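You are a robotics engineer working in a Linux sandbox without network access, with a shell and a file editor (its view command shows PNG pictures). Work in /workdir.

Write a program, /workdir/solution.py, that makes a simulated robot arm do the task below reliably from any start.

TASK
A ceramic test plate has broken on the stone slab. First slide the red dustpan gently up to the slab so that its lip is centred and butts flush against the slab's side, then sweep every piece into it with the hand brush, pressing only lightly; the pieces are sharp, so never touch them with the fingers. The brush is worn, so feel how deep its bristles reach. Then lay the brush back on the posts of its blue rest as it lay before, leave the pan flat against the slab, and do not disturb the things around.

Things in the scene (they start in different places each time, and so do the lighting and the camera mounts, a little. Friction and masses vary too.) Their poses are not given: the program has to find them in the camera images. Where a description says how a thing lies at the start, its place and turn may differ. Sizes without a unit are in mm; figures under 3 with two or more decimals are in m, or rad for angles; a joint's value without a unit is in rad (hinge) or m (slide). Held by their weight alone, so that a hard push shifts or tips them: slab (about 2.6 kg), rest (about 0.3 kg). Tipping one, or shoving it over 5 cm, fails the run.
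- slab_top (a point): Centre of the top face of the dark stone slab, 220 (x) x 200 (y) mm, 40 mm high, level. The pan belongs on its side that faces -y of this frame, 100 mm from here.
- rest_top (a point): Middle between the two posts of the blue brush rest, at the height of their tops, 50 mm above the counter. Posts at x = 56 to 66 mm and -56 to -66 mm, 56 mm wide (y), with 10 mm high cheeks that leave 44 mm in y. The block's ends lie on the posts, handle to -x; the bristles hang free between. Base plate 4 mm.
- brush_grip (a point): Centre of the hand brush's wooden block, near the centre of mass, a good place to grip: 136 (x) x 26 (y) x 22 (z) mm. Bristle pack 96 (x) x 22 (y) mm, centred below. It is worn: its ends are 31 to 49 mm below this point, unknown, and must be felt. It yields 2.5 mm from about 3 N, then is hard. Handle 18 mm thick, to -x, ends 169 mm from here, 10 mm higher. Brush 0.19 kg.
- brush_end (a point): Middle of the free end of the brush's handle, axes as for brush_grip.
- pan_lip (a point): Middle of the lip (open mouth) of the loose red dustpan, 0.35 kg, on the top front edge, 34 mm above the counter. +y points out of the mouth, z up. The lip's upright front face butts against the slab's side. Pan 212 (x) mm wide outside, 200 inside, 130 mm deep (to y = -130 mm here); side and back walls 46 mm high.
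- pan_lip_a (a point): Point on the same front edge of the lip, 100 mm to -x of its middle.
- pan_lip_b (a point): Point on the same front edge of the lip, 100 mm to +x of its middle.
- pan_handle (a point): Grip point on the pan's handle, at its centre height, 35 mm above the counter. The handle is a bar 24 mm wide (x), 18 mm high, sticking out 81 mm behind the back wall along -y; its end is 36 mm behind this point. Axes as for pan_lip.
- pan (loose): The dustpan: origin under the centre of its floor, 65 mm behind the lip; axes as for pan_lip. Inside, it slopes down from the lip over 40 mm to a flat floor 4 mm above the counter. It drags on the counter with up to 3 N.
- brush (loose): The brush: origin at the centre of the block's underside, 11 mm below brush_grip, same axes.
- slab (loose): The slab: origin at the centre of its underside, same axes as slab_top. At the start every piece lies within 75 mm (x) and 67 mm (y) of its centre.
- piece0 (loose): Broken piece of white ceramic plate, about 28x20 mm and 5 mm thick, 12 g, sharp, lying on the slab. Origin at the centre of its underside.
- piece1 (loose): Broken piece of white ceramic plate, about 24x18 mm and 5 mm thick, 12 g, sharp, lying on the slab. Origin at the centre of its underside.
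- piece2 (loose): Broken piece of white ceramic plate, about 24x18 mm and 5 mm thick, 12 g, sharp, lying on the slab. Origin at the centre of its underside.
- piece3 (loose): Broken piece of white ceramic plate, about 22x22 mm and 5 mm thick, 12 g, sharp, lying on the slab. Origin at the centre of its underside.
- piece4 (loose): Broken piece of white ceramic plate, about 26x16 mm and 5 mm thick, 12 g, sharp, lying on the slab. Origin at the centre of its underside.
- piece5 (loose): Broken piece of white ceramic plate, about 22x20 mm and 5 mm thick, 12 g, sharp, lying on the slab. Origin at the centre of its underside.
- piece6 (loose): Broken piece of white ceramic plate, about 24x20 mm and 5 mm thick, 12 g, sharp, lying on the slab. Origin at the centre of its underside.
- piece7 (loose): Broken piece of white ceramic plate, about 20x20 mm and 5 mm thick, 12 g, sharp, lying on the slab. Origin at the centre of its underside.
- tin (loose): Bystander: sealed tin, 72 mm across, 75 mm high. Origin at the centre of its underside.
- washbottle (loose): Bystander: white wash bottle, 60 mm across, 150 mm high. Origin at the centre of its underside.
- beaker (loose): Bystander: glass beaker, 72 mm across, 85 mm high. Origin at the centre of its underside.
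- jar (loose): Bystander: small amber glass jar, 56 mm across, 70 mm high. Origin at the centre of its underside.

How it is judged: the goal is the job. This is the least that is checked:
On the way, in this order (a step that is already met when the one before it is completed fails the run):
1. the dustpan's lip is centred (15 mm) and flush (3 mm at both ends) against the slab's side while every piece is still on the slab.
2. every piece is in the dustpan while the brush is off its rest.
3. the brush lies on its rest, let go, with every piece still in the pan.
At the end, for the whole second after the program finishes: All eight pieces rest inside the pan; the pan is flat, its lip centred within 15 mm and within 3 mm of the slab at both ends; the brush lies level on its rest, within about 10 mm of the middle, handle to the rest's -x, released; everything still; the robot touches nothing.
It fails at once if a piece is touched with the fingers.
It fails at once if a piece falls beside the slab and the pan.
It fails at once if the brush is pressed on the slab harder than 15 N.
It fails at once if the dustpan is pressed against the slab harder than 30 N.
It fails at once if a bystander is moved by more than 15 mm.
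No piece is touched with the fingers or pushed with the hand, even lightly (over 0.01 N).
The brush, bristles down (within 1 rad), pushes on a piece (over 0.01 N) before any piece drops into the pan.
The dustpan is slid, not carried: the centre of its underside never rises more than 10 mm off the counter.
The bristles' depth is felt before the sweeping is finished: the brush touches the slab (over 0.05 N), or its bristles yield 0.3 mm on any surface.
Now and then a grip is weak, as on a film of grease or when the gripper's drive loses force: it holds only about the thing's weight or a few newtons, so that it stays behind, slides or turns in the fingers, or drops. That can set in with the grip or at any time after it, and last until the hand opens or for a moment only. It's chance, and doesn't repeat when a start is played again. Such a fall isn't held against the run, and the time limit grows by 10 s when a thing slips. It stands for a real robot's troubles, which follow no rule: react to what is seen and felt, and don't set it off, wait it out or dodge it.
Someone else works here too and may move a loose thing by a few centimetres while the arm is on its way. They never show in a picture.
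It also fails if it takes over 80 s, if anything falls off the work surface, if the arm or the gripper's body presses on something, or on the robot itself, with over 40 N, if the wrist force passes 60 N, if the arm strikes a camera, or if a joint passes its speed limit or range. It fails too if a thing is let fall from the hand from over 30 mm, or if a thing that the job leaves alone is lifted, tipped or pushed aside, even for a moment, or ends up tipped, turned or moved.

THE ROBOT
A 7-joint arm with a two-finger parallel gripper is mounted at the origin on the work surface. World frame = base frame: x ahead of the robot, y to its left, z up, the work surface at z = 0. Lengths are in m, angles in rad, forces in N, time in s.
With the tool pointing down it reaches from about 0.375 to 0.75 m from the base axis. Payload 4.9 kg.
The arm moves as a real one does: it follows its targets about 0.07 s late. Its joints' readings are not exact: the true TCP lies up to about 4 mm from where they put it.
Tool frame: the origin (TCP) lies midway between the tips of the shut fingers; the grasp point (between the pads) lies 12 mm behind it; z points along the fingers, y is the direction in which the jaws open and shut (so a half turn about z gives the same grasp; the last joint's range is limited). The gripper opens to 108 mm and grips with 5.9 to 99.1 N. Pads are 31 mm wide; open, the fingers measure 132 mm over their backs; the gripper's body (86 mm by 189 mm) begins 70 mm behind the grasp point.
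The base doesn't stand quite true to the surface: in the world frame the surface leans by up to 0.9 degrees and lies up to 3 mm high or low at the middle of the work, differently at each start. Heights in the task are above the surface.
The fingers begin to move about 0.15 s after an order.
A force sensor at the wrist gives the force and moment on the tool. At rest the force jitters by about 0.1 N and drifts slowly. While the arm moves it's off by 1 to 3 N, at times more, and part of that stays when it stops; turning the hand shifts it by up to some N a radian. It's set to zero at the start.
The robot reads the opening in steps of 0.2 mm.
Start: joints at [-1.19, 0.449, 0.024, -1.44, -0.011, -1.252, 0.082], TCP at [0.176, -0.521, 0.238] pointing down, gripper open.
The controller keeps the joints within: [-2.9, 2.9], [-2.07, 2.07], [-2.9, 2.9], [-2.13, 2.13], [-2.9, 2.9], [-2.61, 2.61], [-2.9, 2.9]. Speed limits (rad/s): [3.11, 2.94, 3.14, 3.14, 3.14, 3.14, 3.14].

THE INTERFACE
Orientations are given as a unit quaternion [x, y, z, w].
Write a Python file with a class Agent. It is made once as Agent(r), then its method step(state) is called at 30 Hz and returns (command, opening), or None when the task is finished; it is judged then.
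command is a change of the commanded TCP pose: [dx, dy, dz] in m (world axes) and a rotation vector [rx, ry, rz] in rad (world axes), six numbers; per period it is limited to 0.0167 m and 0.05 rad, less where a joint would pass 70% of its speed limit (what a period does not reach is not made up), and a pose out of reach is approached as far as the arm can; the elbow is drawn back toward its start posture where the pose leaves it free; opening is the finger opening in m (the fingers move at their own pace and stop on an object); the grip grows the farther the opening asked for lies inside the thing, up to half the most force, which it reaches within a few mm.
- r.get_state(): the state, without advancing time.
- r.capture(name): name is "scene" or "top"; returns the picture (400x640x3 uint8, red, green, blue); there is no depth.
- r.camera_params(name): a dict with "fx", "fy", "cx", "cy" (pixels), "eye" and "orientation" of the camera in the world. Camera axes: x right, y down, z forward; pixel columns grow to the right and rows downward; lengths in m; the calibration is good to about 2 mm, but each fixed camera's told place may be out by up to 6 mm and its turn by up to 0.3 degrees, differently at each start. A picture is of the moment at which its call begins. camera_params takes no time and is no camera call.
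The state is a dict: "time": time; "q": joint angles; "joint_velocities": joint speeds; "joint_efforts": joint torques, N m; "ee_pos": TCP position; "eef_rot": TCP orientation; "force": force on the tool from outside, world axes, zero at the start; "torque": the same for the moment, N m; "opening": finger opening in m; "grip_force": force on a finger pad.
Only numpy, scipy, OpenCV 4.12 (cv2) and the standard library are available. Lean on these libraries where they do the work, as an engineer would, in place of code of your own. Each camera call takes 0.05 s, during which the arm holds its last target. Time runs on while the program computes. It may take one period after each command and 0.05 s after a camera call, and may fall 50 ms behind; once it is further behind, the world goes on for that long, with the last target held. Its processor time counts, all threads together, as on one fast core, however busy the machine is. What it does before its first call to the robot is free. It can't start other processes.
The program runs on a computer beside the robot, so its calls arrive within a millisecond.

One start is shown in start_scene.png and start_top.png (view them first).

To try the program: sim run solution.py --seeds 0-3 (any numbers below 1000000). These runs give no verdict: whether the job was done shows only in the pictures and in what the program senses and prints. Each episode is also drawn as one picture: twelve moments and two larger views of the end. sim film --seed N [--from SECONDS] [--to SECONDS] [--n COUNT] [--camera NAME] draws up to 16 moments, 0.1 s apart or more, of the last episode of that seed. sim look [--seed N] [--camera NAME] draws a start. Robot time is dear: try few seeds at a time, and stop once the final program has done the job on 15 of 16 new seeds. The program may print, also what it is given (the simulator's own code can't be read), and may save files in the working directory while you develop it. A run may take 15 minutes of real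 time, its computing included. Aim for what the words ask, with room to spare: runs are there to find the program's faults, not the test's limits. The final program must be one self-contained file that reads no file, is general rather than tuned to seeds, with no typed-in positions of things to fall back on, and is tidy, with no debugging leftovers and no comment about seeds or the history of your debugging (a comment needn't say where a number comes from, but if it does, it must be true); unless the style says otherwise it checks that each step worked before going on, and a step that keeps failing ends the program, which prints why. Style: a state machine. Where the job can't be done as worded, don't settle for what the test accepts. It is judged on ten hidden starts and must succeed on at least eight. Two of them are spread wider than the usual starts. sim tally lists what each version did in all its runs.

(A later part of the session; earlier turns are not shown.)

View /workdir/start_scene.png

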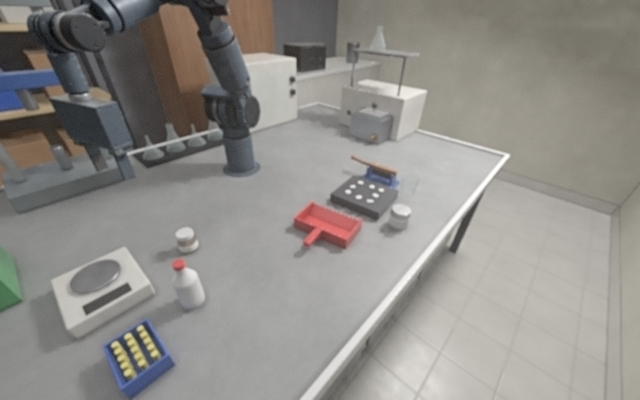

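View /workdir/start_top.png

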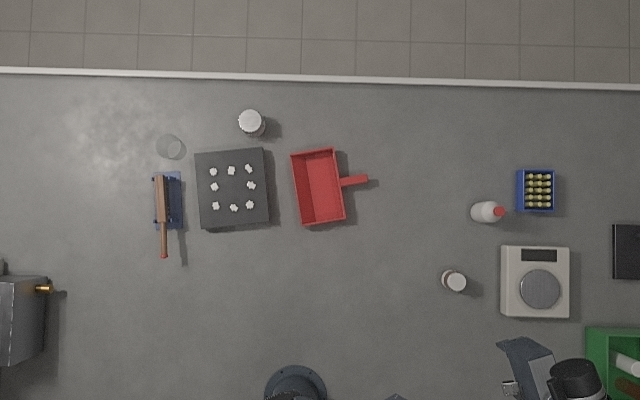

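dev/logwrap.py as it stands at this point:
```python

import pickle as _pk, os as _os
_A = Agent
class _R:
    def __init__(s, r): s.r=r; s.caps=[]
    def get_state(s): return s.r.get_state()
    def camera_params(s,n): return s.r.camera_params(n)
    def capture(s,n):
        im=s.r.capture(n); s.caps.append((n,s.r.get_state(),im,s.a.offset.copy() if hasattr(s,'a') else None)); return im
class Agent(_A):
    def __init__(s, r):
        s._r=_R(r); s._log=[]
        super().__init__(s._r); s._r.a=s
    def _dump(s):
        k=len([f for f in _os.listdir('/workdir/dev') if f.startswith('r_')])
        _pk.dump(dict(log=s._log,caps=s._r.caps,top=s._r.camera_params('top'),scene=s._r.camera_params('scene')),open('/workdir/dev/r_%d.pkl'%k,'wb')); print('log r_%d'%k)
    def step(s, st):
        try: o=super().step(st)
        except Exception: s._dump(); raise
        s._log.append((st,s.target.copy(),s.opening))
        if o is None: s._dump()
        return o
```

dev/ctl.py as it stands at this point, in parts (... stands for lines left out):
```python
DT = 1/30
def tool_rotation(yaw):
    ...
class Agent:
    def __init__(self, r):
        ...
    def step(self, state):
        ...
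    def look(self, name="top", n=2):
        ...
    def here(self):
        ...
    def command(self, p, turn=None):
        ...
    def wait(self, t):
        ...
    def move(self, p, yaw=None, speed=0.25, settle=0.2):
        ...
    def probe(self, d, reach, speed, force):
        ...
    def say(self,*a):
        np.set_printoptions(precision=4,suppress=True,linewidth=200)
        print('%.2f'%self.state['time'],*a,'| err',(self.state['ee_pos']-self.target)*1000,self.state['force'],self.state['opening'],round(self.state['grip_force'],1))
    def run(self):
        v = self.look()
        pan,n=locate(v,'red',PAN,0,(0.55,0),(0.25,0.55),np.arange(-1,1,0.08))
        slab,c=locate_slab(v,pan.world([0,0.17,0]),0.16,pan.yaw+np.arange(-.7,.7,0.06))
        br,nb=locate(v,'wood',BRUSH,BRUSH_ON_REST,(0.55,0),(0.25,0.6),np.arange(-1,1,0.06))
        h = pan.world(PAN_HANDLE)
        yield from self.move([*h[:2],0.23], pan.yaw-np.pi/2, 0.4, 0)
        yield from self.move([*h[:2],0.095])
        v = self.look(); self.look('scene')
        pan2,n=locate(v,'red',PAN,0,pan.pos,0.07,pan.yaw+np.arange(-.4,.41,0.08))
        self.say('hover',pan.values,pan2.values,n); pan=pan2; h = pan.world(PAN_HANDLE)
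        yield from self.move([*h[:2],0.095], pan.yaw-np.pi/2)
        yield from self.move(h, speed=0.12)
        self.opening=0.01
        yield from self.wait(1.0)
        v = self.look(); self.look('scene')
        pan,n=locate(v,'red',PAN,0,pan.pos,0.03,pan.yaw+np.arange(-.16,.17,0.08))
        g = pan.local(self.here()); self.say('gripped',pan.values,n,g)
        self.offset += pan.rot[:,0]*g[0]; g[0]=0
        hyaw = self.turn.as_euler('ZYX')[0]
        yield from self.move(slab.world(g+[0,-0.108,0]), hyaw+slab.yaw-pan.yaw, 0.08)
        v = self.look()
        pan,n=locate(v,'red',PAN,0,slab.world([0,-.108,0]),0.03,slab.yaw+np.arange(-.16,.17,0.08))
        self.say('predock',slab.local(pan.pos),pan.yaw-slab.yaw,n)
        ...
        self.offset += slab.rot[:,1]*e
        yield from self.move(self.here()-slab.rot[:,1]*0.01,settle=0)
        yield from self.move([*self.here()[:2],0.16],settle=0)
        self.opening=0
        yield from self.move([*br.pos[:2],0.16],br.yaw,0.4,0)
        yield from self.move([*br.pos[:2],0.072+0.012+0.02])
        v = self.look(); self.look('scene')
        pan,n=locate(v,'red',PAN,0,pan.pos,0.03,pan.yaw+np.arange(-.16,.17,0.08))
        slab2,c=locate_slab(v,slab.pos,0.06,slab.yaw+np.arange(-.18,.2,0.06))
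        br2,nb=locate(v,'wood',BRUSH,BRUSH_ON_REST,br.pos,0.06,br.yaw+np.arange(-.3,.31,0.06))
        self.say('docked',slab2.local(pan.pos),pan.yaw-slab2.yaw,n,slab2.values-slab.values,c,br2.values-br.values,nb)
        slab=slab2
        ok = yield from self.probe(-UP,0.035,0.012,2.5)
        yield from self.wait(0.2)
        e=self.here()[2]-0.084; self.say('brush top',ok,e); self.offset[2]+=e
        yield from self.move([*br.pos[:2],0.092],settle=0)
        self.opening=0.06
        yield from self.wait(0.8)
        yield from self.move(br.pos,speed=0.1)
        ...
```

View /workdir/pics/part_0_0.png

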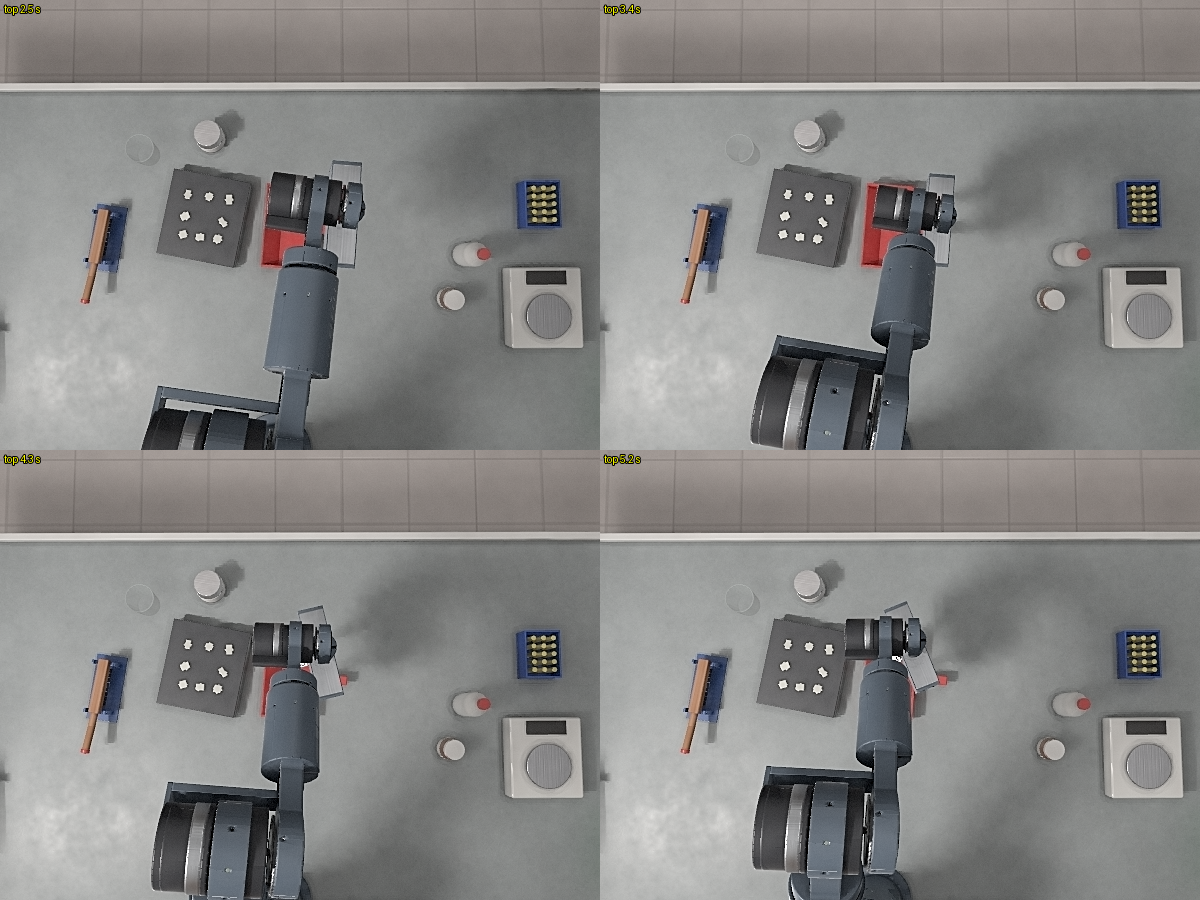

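```bash
cd /workdir; cat > dev/logwrap.py <<'E'

import pickle as _pk, os as _os
_A = Agent
class _R:
    def __init__(s, r):
        s.r=r
        k=len([f for f in _os.listdir('/workdir/dev') if f.startswith('r_')])
        s.f=open('/workdir/dev/r_%d.pkl'%k,'wb',buffering=0); print('log r_%d'%k)
    def put(s,*a): s.f.write(_pk.dumps(a))
    def get_state(s): return s.r.get_state()
    def camera_params(s,n): return s.r.camera_params(n)
    def capture(s,n):
        im=s.r.capture(n); s.put('cap',n,s.r.get_state(),im,s.r.camera_params(n)); return im
class Agent(_A):
    def __init__(s, r):
        s._r=_R(r)
        super().__init__(s._r)
    def step(s, st):
        o=super().step(st)
        s._r.put('st',st,o)
        return o
E
cat > dev/lg.py <<'E'
import pickle,numpy as np,cv2
def load(k):
    f=open('/workdir/dev/r_%d.pkl'%k,'rb'); S=[];C=[];O=[]
    while 1:
        try:a=pickle.load(f)
        except Exception:break
        if a[0]=='st':S.append(a[1]);O.append(a[2])
        else:C.append(a[1:])
    return {k:np.array([s[k] for s in S]) for k in S[0]},C,O
def plot(S,t0,t1,fn='dev/p.png'):
    t=S['time'];m=(t>=t0)&(t<=t1);W=1800;rows=[]
    for name,Y in (('pos',S['ee_pos']-S['ee_pos'][m].mean(0)*[1,1,0]),('z',S['ee_pos'][:,2:]),('F',S['force']),('T',S['torque']),('open',S['opening'][:,None]),('grip',S['grip_force'][:,None])):
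        H=380 if name=='F' else 160
        im=np.full((H,W,3),255,np.uint8);Y=Y[m];lo,hi=Y.min(),Y.max()+1e-9
        for s in range(int(t0)+1,int(t1)+1):
            x=int((s-t0)/(t1-t0)*W);cv2.line(im,(x,0),(x,H),(225,)*3);cv2.putText(im,str(s),(x,H-3),0,.35,(0,0,0))
        if name=='F':
            for v in range(int(lo),int(hi)+1): y=int(H-5-(v-lo)/(hi-lo)*(H-10));cv2.line(im,(0,y),(W,y),(150,)*3 if v==0 else (230,)*3)
        for j in range(Y.shape[1]):
            cv2.polylines(im,[np.int32(np.c_[(t[m]-t0)/(t1-t0)*W,H-5-(Y[:,j]-lo)/(hi-lo)*(H-10)])],False,[(0,0,255),(0,160,0),(255,0,0)][j],1,cv2.LINE_AA)
        cv2.putText(im,'%s %.4f..%.4f'%(name,lo,hi),(3,14),0,.5,(0,0,0));im[-1]=0;rows.append(im)
    cv2.imwrite(fn,np.vstack(rows))
E
python3 - <<'E'
s=open('dev/ctl.py').read()
s=s.replace("pan2.values,n); pan=pan2;","pan2.values,n);")
s=s.replace("""        pan,n=locate(v,'red',PAN,0,pan.pos,0.03,pan.yaw+np.arange(-.16,.17,0.08))
        g = pan.local(self.here()); self.say('gripped',pan.values,n,g)
        self.offset += pan.rot[:,0]*g[0]; g[0]=0""","""        g = pan.local(self.here()); self.say('gripped',pan.values,n,g)""")
s=s.replace("""        pan,n=locate(v,'red',PAN,0,pan.pos,0.03,pan.yaw+np.arange(-.16,.17,0.08))
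        slab2,c=locate_slab(v,slab.pos,0.06,slab.yaw+np.arange(-.18,.2,0.06))""","""        pan,n=locate(v,'red',PAN,0,slab.world([0,-.1,0]),0.03,slab.yaw+np.arange(-.16,.17,0.08))
        slab2,c=locate_slab(v,slab.pos,0.06,slab.yaw+np.arange(-.18,.2,0.06))
        self.offset += slab.rot[:,0]*-slab.local(pan.pos)[0]""").replace("        slab=slab2\n","")
s=s.replace("br,nb=locate(v","self.look('scene');br,nb=locate(v")
open('dev/ctl.py','w').write(s)
E
cat dev/vis.py dev/ctl.py dev/logwrap.py > dev/try.py; time sim run dev/try.py --seeds 0
```

```text
seed 0: ran (48.62 s, 0.48 s of it while the program computed)
  peaks (forces smoothed over 0.04 s; joint_speed as a share of its limit): {'wrist_N': 9.1, 'joint_speed': 0.35}
  printed:
    log r_0
    3.61 hover [ 0.5758  0.0269  0.     -0.0828  0.      0.    ] [0.5485 0.0685 0.     0.3809 0.     0.    ] 34 | err [-0.5757 -0.3754  0.2094] [-0.2294  0.2909 -0.6132] 0.069978 0.0
    6.17 gripped [ 0.5758  0.0269  0.     -0.0828  0.      0.    ] 34 [ 0.0002 -0.1752  0.0357] | err [ 0.2236 -0.2665  0.7003] [-0.4219  0.3233 -0.2319] 0.02398 49.0
    7.67 predock [ 0.0051 -0.1045  0.    ] 0.007724440175919334 173 | err [0.0706 0.0315 0.3972] [ 1.096  -0.2383  1.6516] 0.02398 49.0
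    8.74 butt True [-0.0001 -0.1035  0.0005] | err [-0.2079 -0.7689  0.4708] [-1.5794 -4.6199  3.1618] 0.02398 49.0
    12.28 seat True -0.007550769647198363 | err [-0.4302 -1.4132  0.4833] [-1.105  -6.9939 -0.0081] 0.044036000000000006 3.5
    16.57 docked [ 0.0047 -0.0999  0.    ] -0.0008467893943935323 340 [-0.     -0.0011  0.      0.0042  0.      0.    ] 40 [-0.0007 -0.0003  0.     -0.0028  0.      0.    ] 169 | err [-0.329  -0.4989 -0.2239] [-0.8014 -0.0545 -0.1378] 0.000436 0.0
    18.43 brush top True 0.005780813433442292 | err [ 0.0755 -0.173   1.3808] [-2.9799 -1.1868  7.2549] 0.000436 3.7
    21.17 gripped [ 0.0008 -0.0017  0.0007] -0.017389374991411355 165 | err [ 0.1976 -0.0654  0.741 ] [-1.3573 -0.4036  0.3611] 0.025724 49.5
    27.02 contact True [0.5738 0.2765 0.0728] | err [ 0.0569 -0.2187  1.1981] [-1.4512 -0.5662  1.7939] 0.025724 49.5
    27.32 contact True [0.5738 0.2765 0.0722] | err [ 0.0597 -0.2118  0.6285] [-1.4911 -0.2358  1.6258] 0.025724 49.5
    31.98 end [-0.0398 -0.102   0.0729] | err [-0.0473 -1.05    0.6426] [-0.631  -0.1482 -1.9971] 0.025724 49.5
    35.82 contact True [0.6522 0.2607 0.0725] | err [ 0.058  -0.2185  1.2661] [-1.6667  0.0243  1.4516] 0.025724 49.5
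    36.12 contact True [0.6522 0.2607 0.0718] | err [ 0.0567 -0.2088  0.5875] [-1.9515 -0.4057  2.315 ] 0.025724 49.5
    39.48 end [ 0.0402 -0.1022  0.0718] | err [-0.0429 -1.2142  0.6385] [-1.0079  0.1445 -1.8538] 0.025724 49.5
    45.48 down True [0.5507 0.4371 0.0618] | err [ 0.0532 -0.216   1.161 ] [-3.3323 -1.2177  6.8283] 0.025724 49.6
seed 0 drawn, picture: /workdir/pics/film_14_0.png
1 run

real	1m46.233s
user	0m0.050s
sys	0m0.017s
```

View /workdir/pics/film_14_0.png

```bash
cd /workdir/dev; cat > a.py <<'E'
from lg import *
S,C,O=load(0)
plot(S,0,22,'/workdir/dev/p.png');plot(S,22,49,'/workdir/dev/p2.png')
for n in ('top','scene'):
    c=[x for x in C if x[0]==n][::2]
    ims=[]
    for x in c:
        im=x[2][:,:,::-1]; im=cv2.resize(im[110:340,90:410] if n=='top' else im[90:262,220:460],(480,345),interpolation=cv2.INTER_CUBIC); cv2.putText(im,'%.1f'%x[1]['time'],(3,14),0,.5,(0,255,255)); ims.append(im)
    while len(ims)%4: ims.append(ims[0]*0)
    cv2.imwrite('/workdir/dev/c_%s.png'%n,np.vstack([np.hstack(ims[i:i+4]) for i in range(0,len(ims),4)]))
E
python3 a.py
```

View /workdir/dev/p.png

View /workdir/dev/p2.png

View /workdir/dev/c_top.png

View /workdir/dev/c_scene.png

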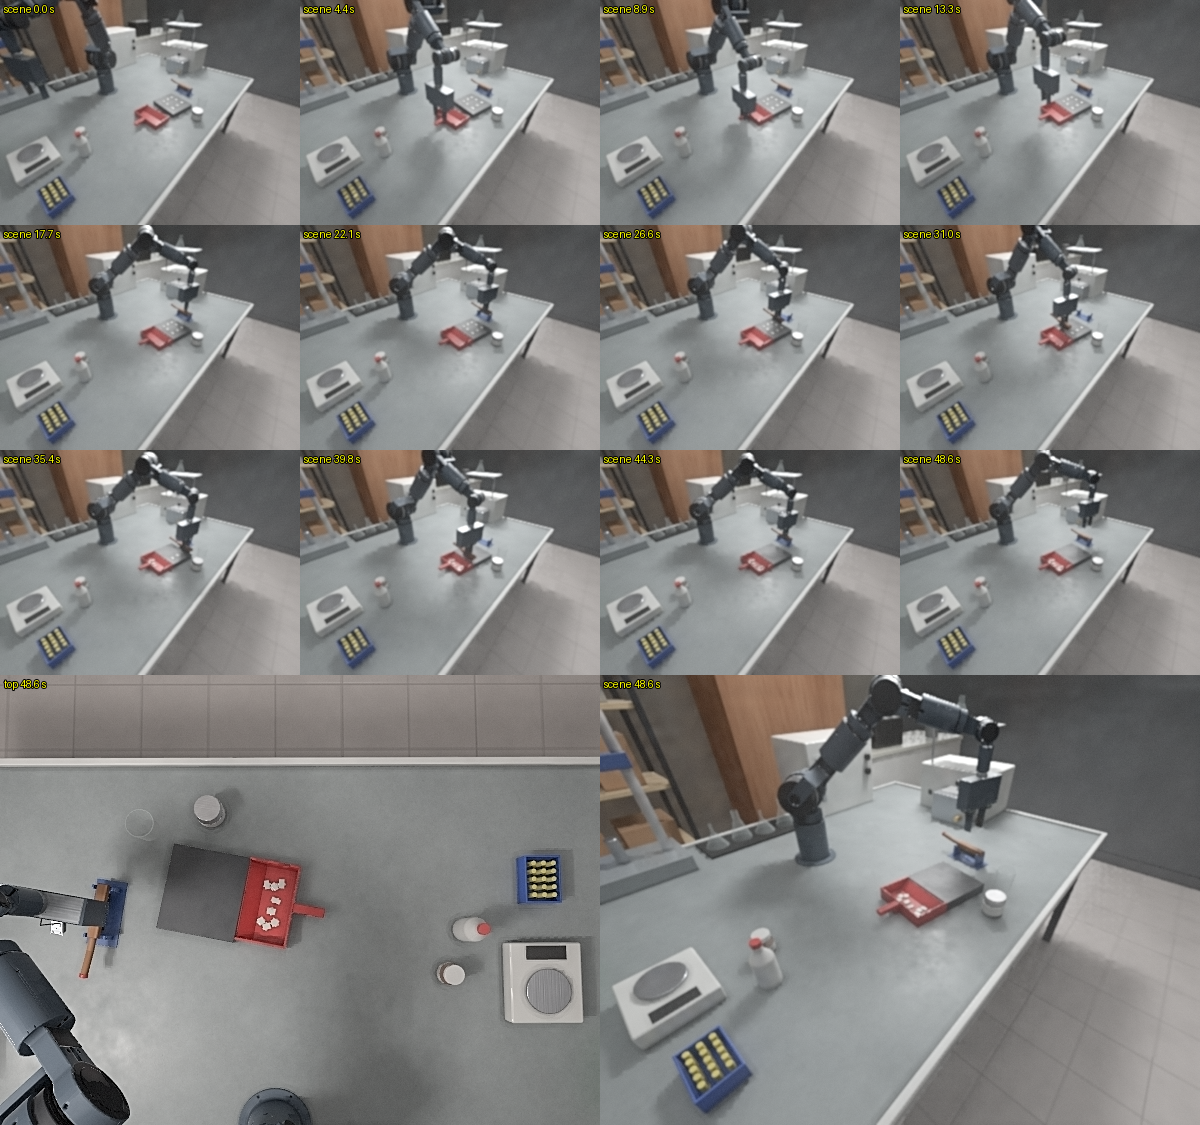

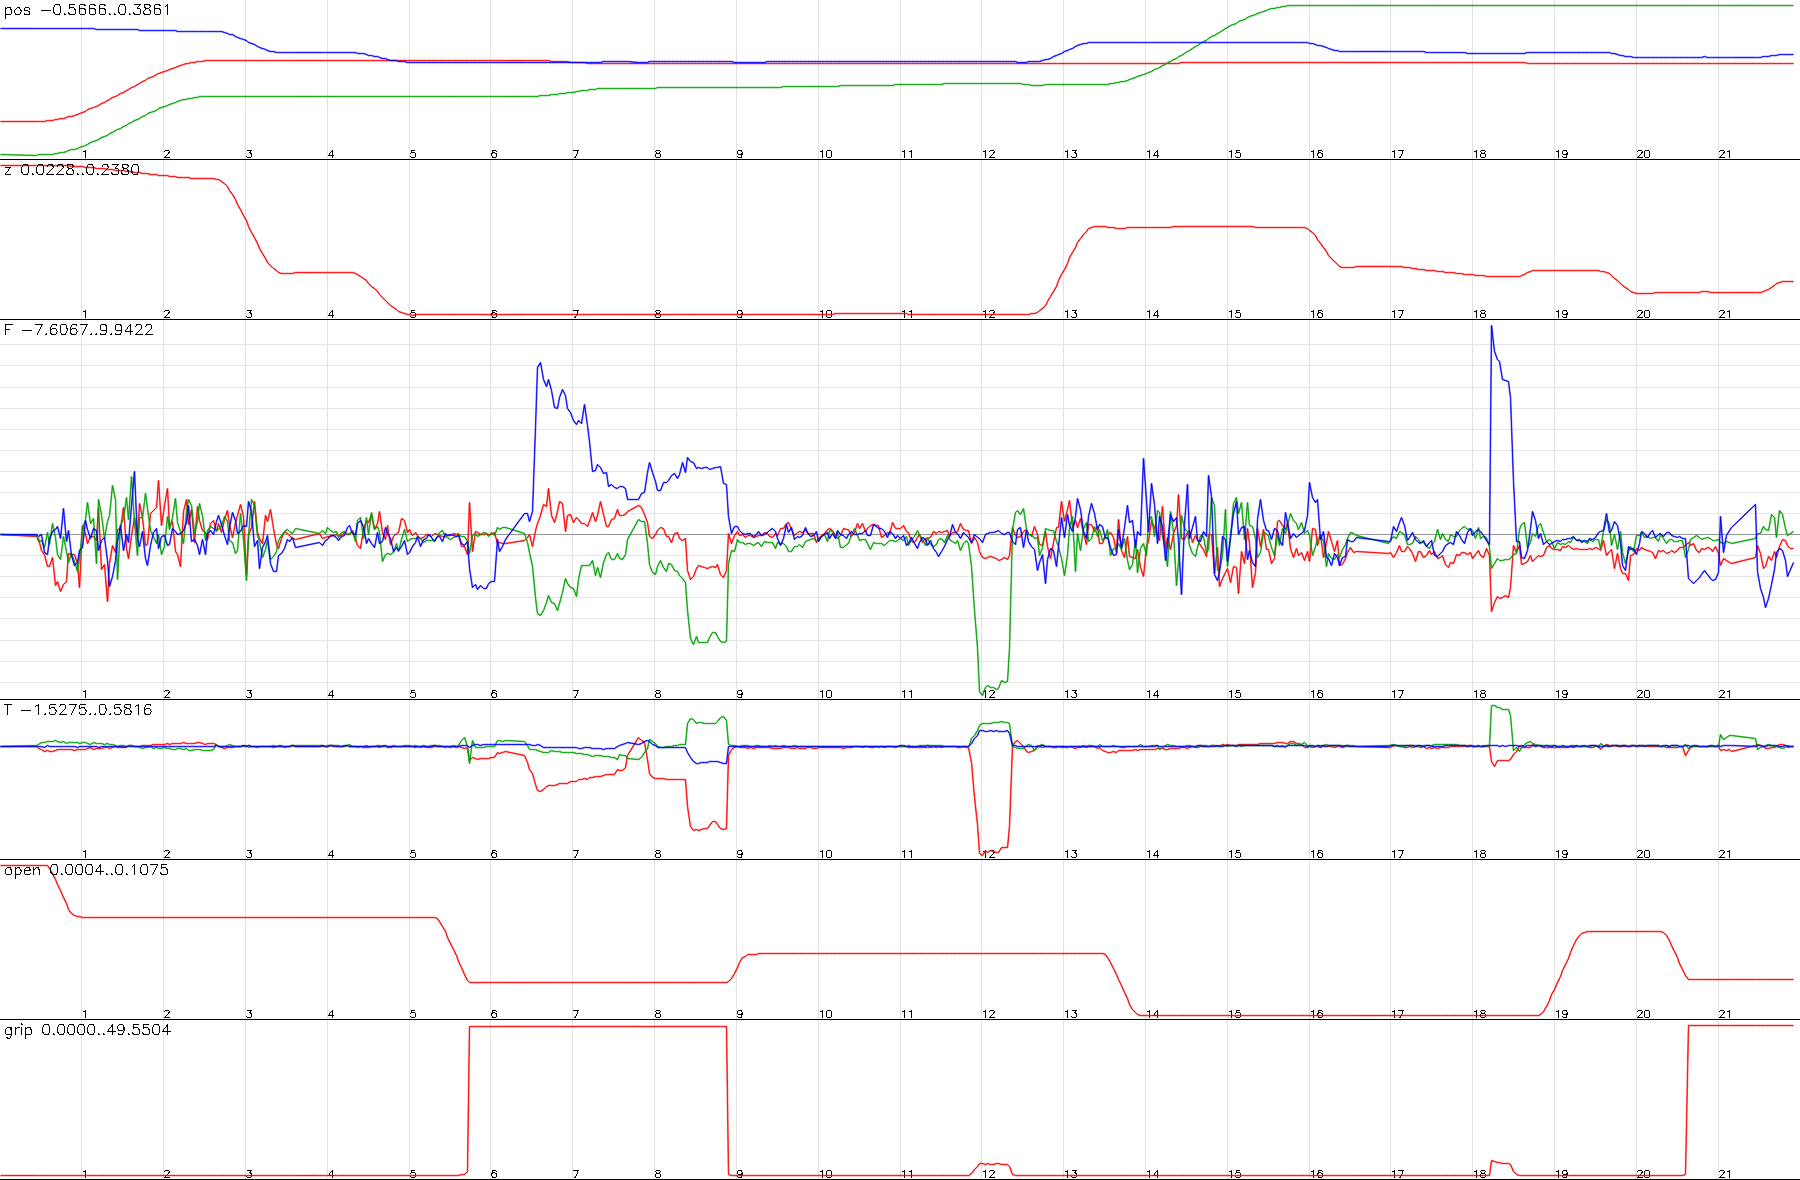

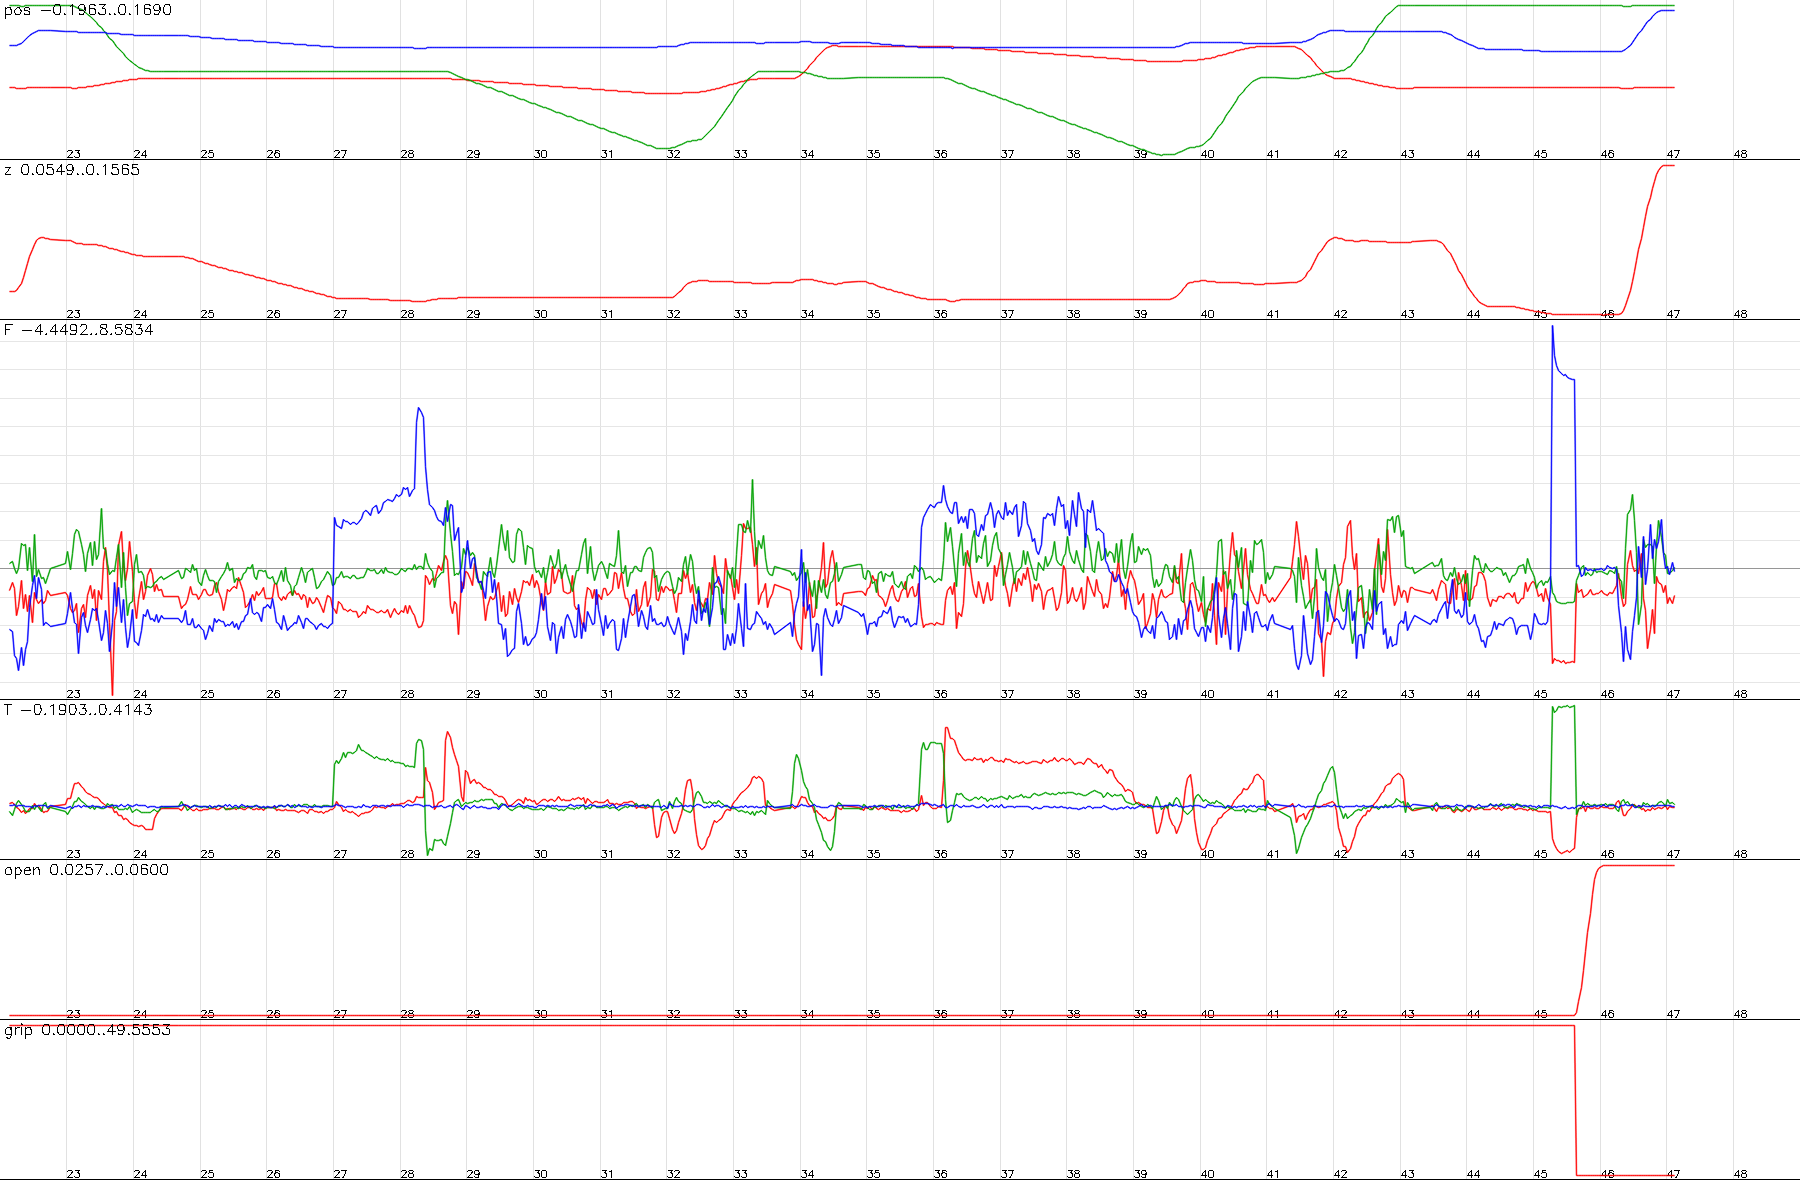

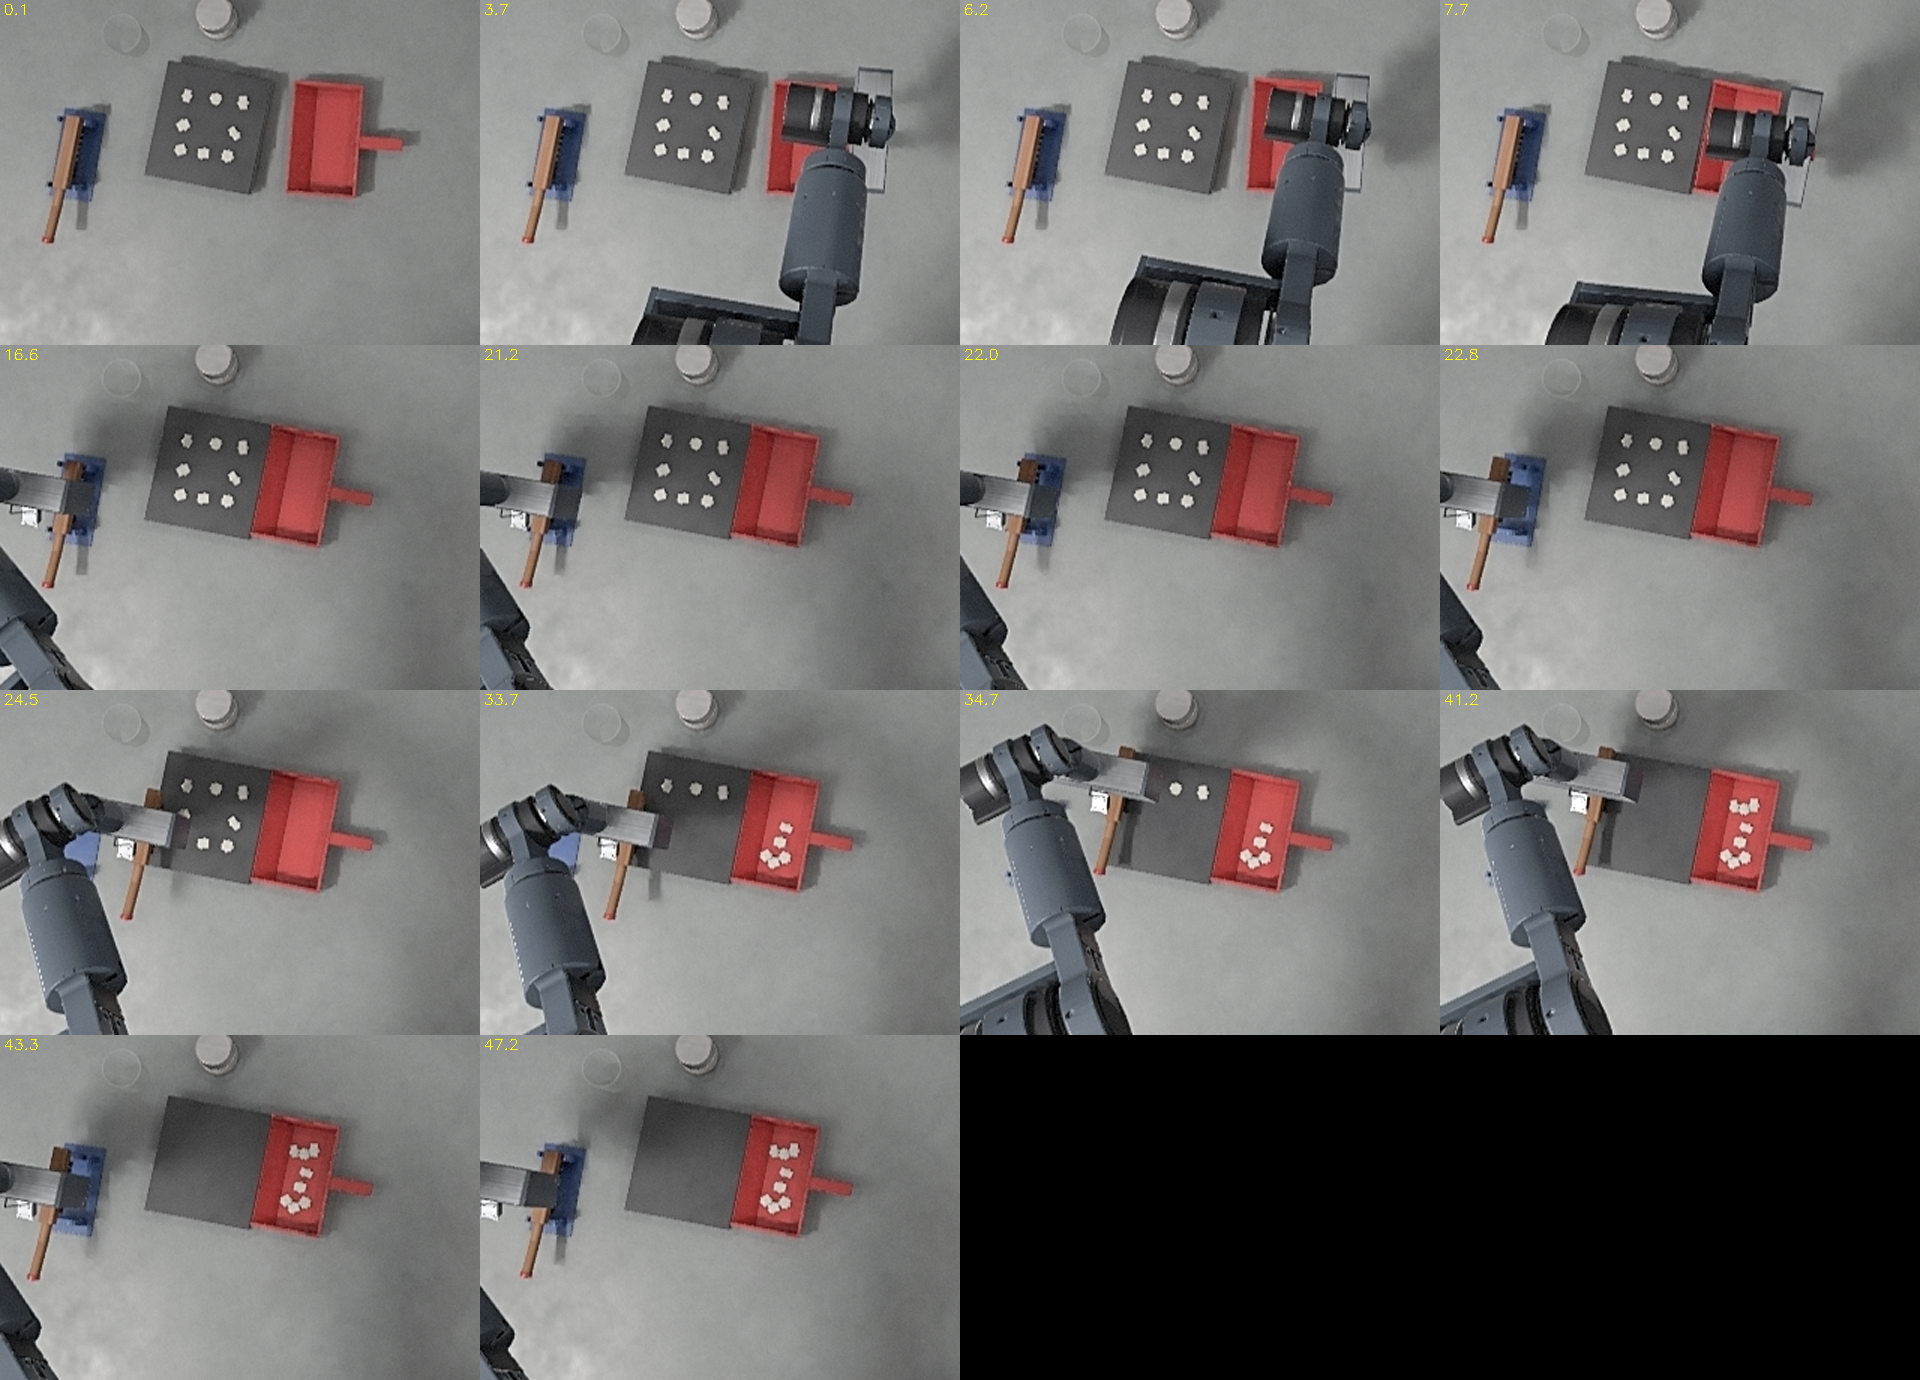

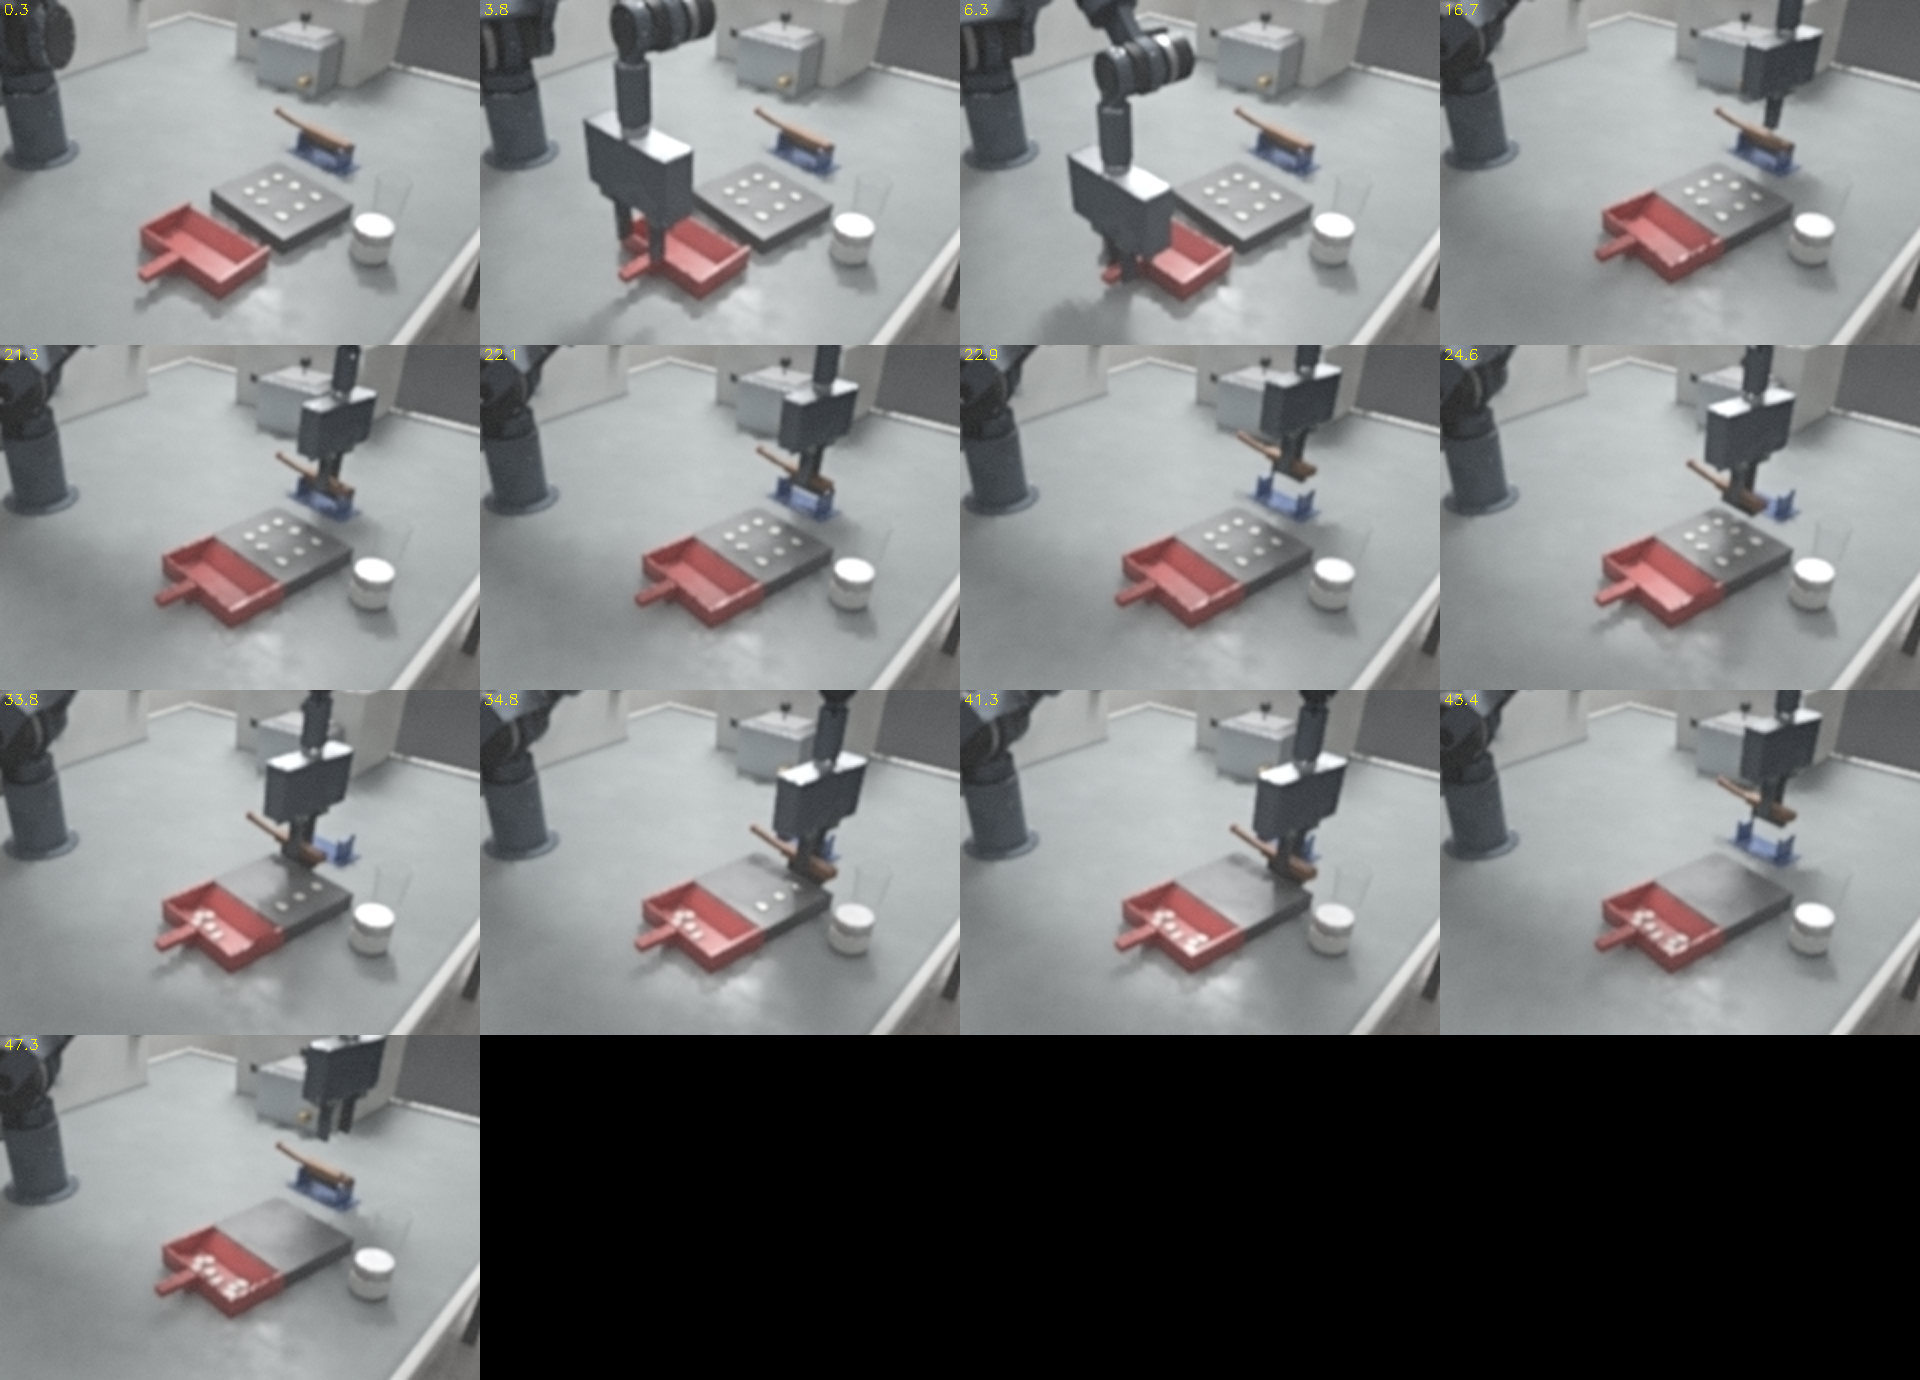

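```bash
cd /workdir/dev; cat > kin.py <<'E'
from lg import *
from scipy.spatial.transform import Rotation as R
S,C,O=load(0)
ax=np.array([[0,0,1],[0,1,0],[0,0,1],[0,-1,0],[0,0,1],[0,-1,0],[0,0,1.]])
A=[];E=[]
for q,e in zip(S['q'],S['eef_rot']):
    r=R.identity();Rs=[]
    for a,v in zip(ax,q): r=r*R.from_rotvec(a*v);Rs.append(r.as_matrix())
    A.append(np.hstack([np.array([[0],[0],[1.]]),Rs[1][:,2:],Rs[3][:,2:],Rs[5][:,2:]]));E.append((r.inv()*R.from_quat(e)).as_rotvec())
A=np.vstack(A);x=np.linalg.lstsq(A,S['ee_pos'].ravel(),rcond=None)[0];print(x,np.abs(A@x-S['ee_pos'].ravel()).max(),np.mean(np.abs(E),0),np.std(np.abs(E),0))
print(S['q'].min(0),S['q'].max(0))
c=[x for x in C if x[0]=='top'][::2]
cv2.imwrite('/workdir/dev/z.png',np.vstack([np.hstack([cv2.resize(c[i][2][:,:,::-1],None,fx=1.5,fy=1.5) for i in p]) for p in ((3,4),(8,10))]))
E
python3 kin.py
```

```text
[12.93248005  0.52705844  0.31033407 13.07510795] 0.06370740657809659 [1.54158086e-16 1.58861703e-16 3.14159265e+00] [1.41931656e-16 1.29463284e-16 3.28426216e-14]
[-1.18979947  0.34359774 -0.0198138  -1.69876577 -0.27572717 -1.30352125
  0.08160219] [ 0.6712249   0.89629754  0.38406645 -1.0390345   0.01735625 -0.754814
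  1.71227294]
```

```bash
cd /workdir/dev; cat > kin.py <<'E'
from lg import *
from scipy.spatial.transform import Rotation as R
np.set_printoptions(precision=4,suppress=True,linewidth=200)
S,C,O=load(0)
ax=np.array([[0,0,1],[0,1,0],[0,0,1],[0,-1,0],[0,0,1],[0,-1,0],[0,0,1.]])
A=[]
for q in S['q']:
    r=R.identity();Rs=[]
    for a,v in zip(ax,q): r=r*R.from_rotvec(a*v);Rs.append(r.as_matrix())
    A.append(np.hstack([np.array([[0],[0],[1.]]),Rs[0][:,:2],Rs[1][:,[0,2]],Rs[2][:,:2],Rs[3][:,[0,2]],Rs[4][:,:2],Rs[5][:,[0,2]],Rs[6][:,:2]]))
A=np.vstack(A);x=np.linalg.lstsq(A,S['ee_pos'].ravel(),rcond=None)[0];print(x[0],x[1:].reshape(-1,2),np.abs(A@x-S['ee_pos'].ravel()).max())
E
python3 kin.py
```

View /workdir/dev/z.png

```text
0.2930300000000137 [[ 0.      0.0833]
 [ 0.      0.4601]
 [-0.     -0.0726]
 [ 0.      0.3649]
 [ 0.     -0.0504]
 [-0.      0.354 ]
 [ 0.     -0.    ]] 9.992007221626409e-16
```

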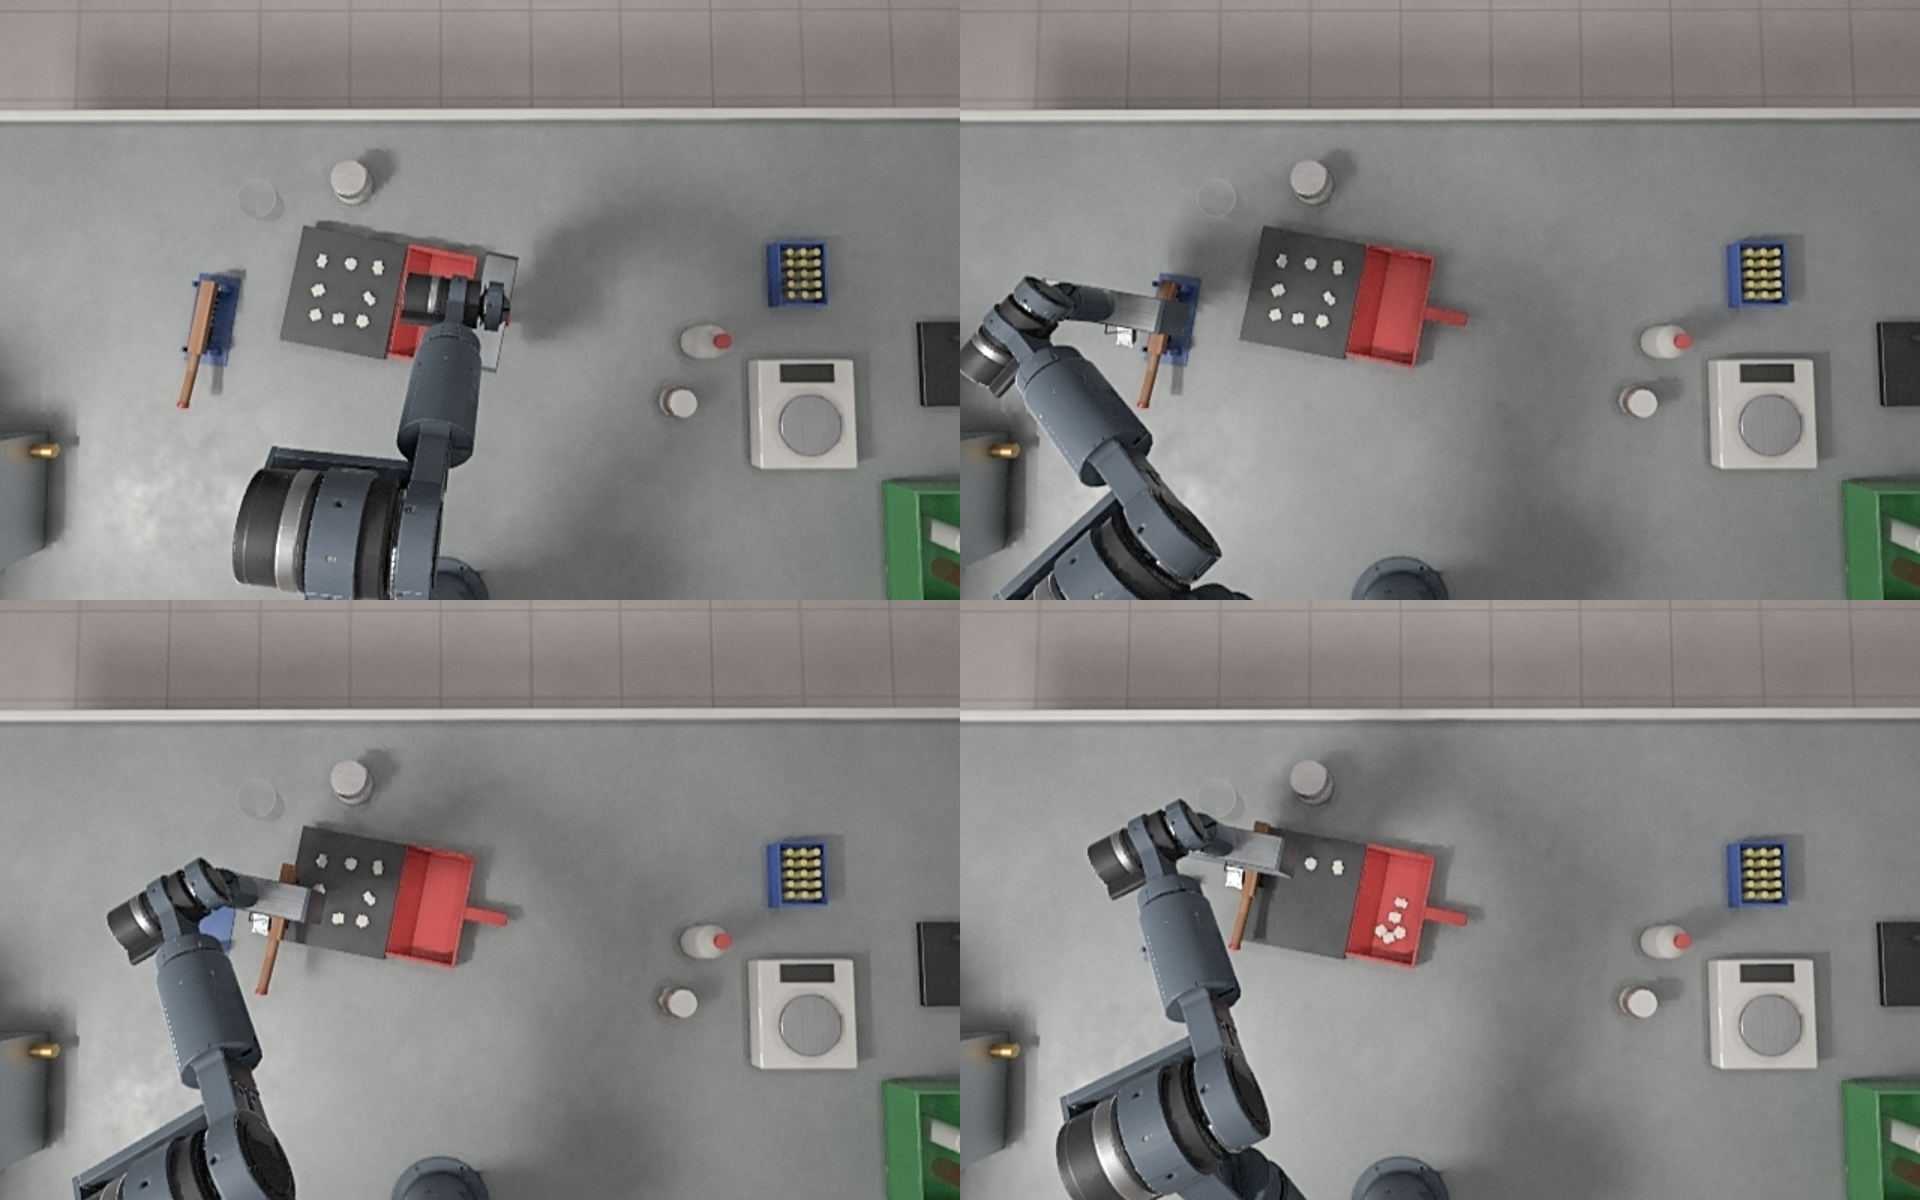

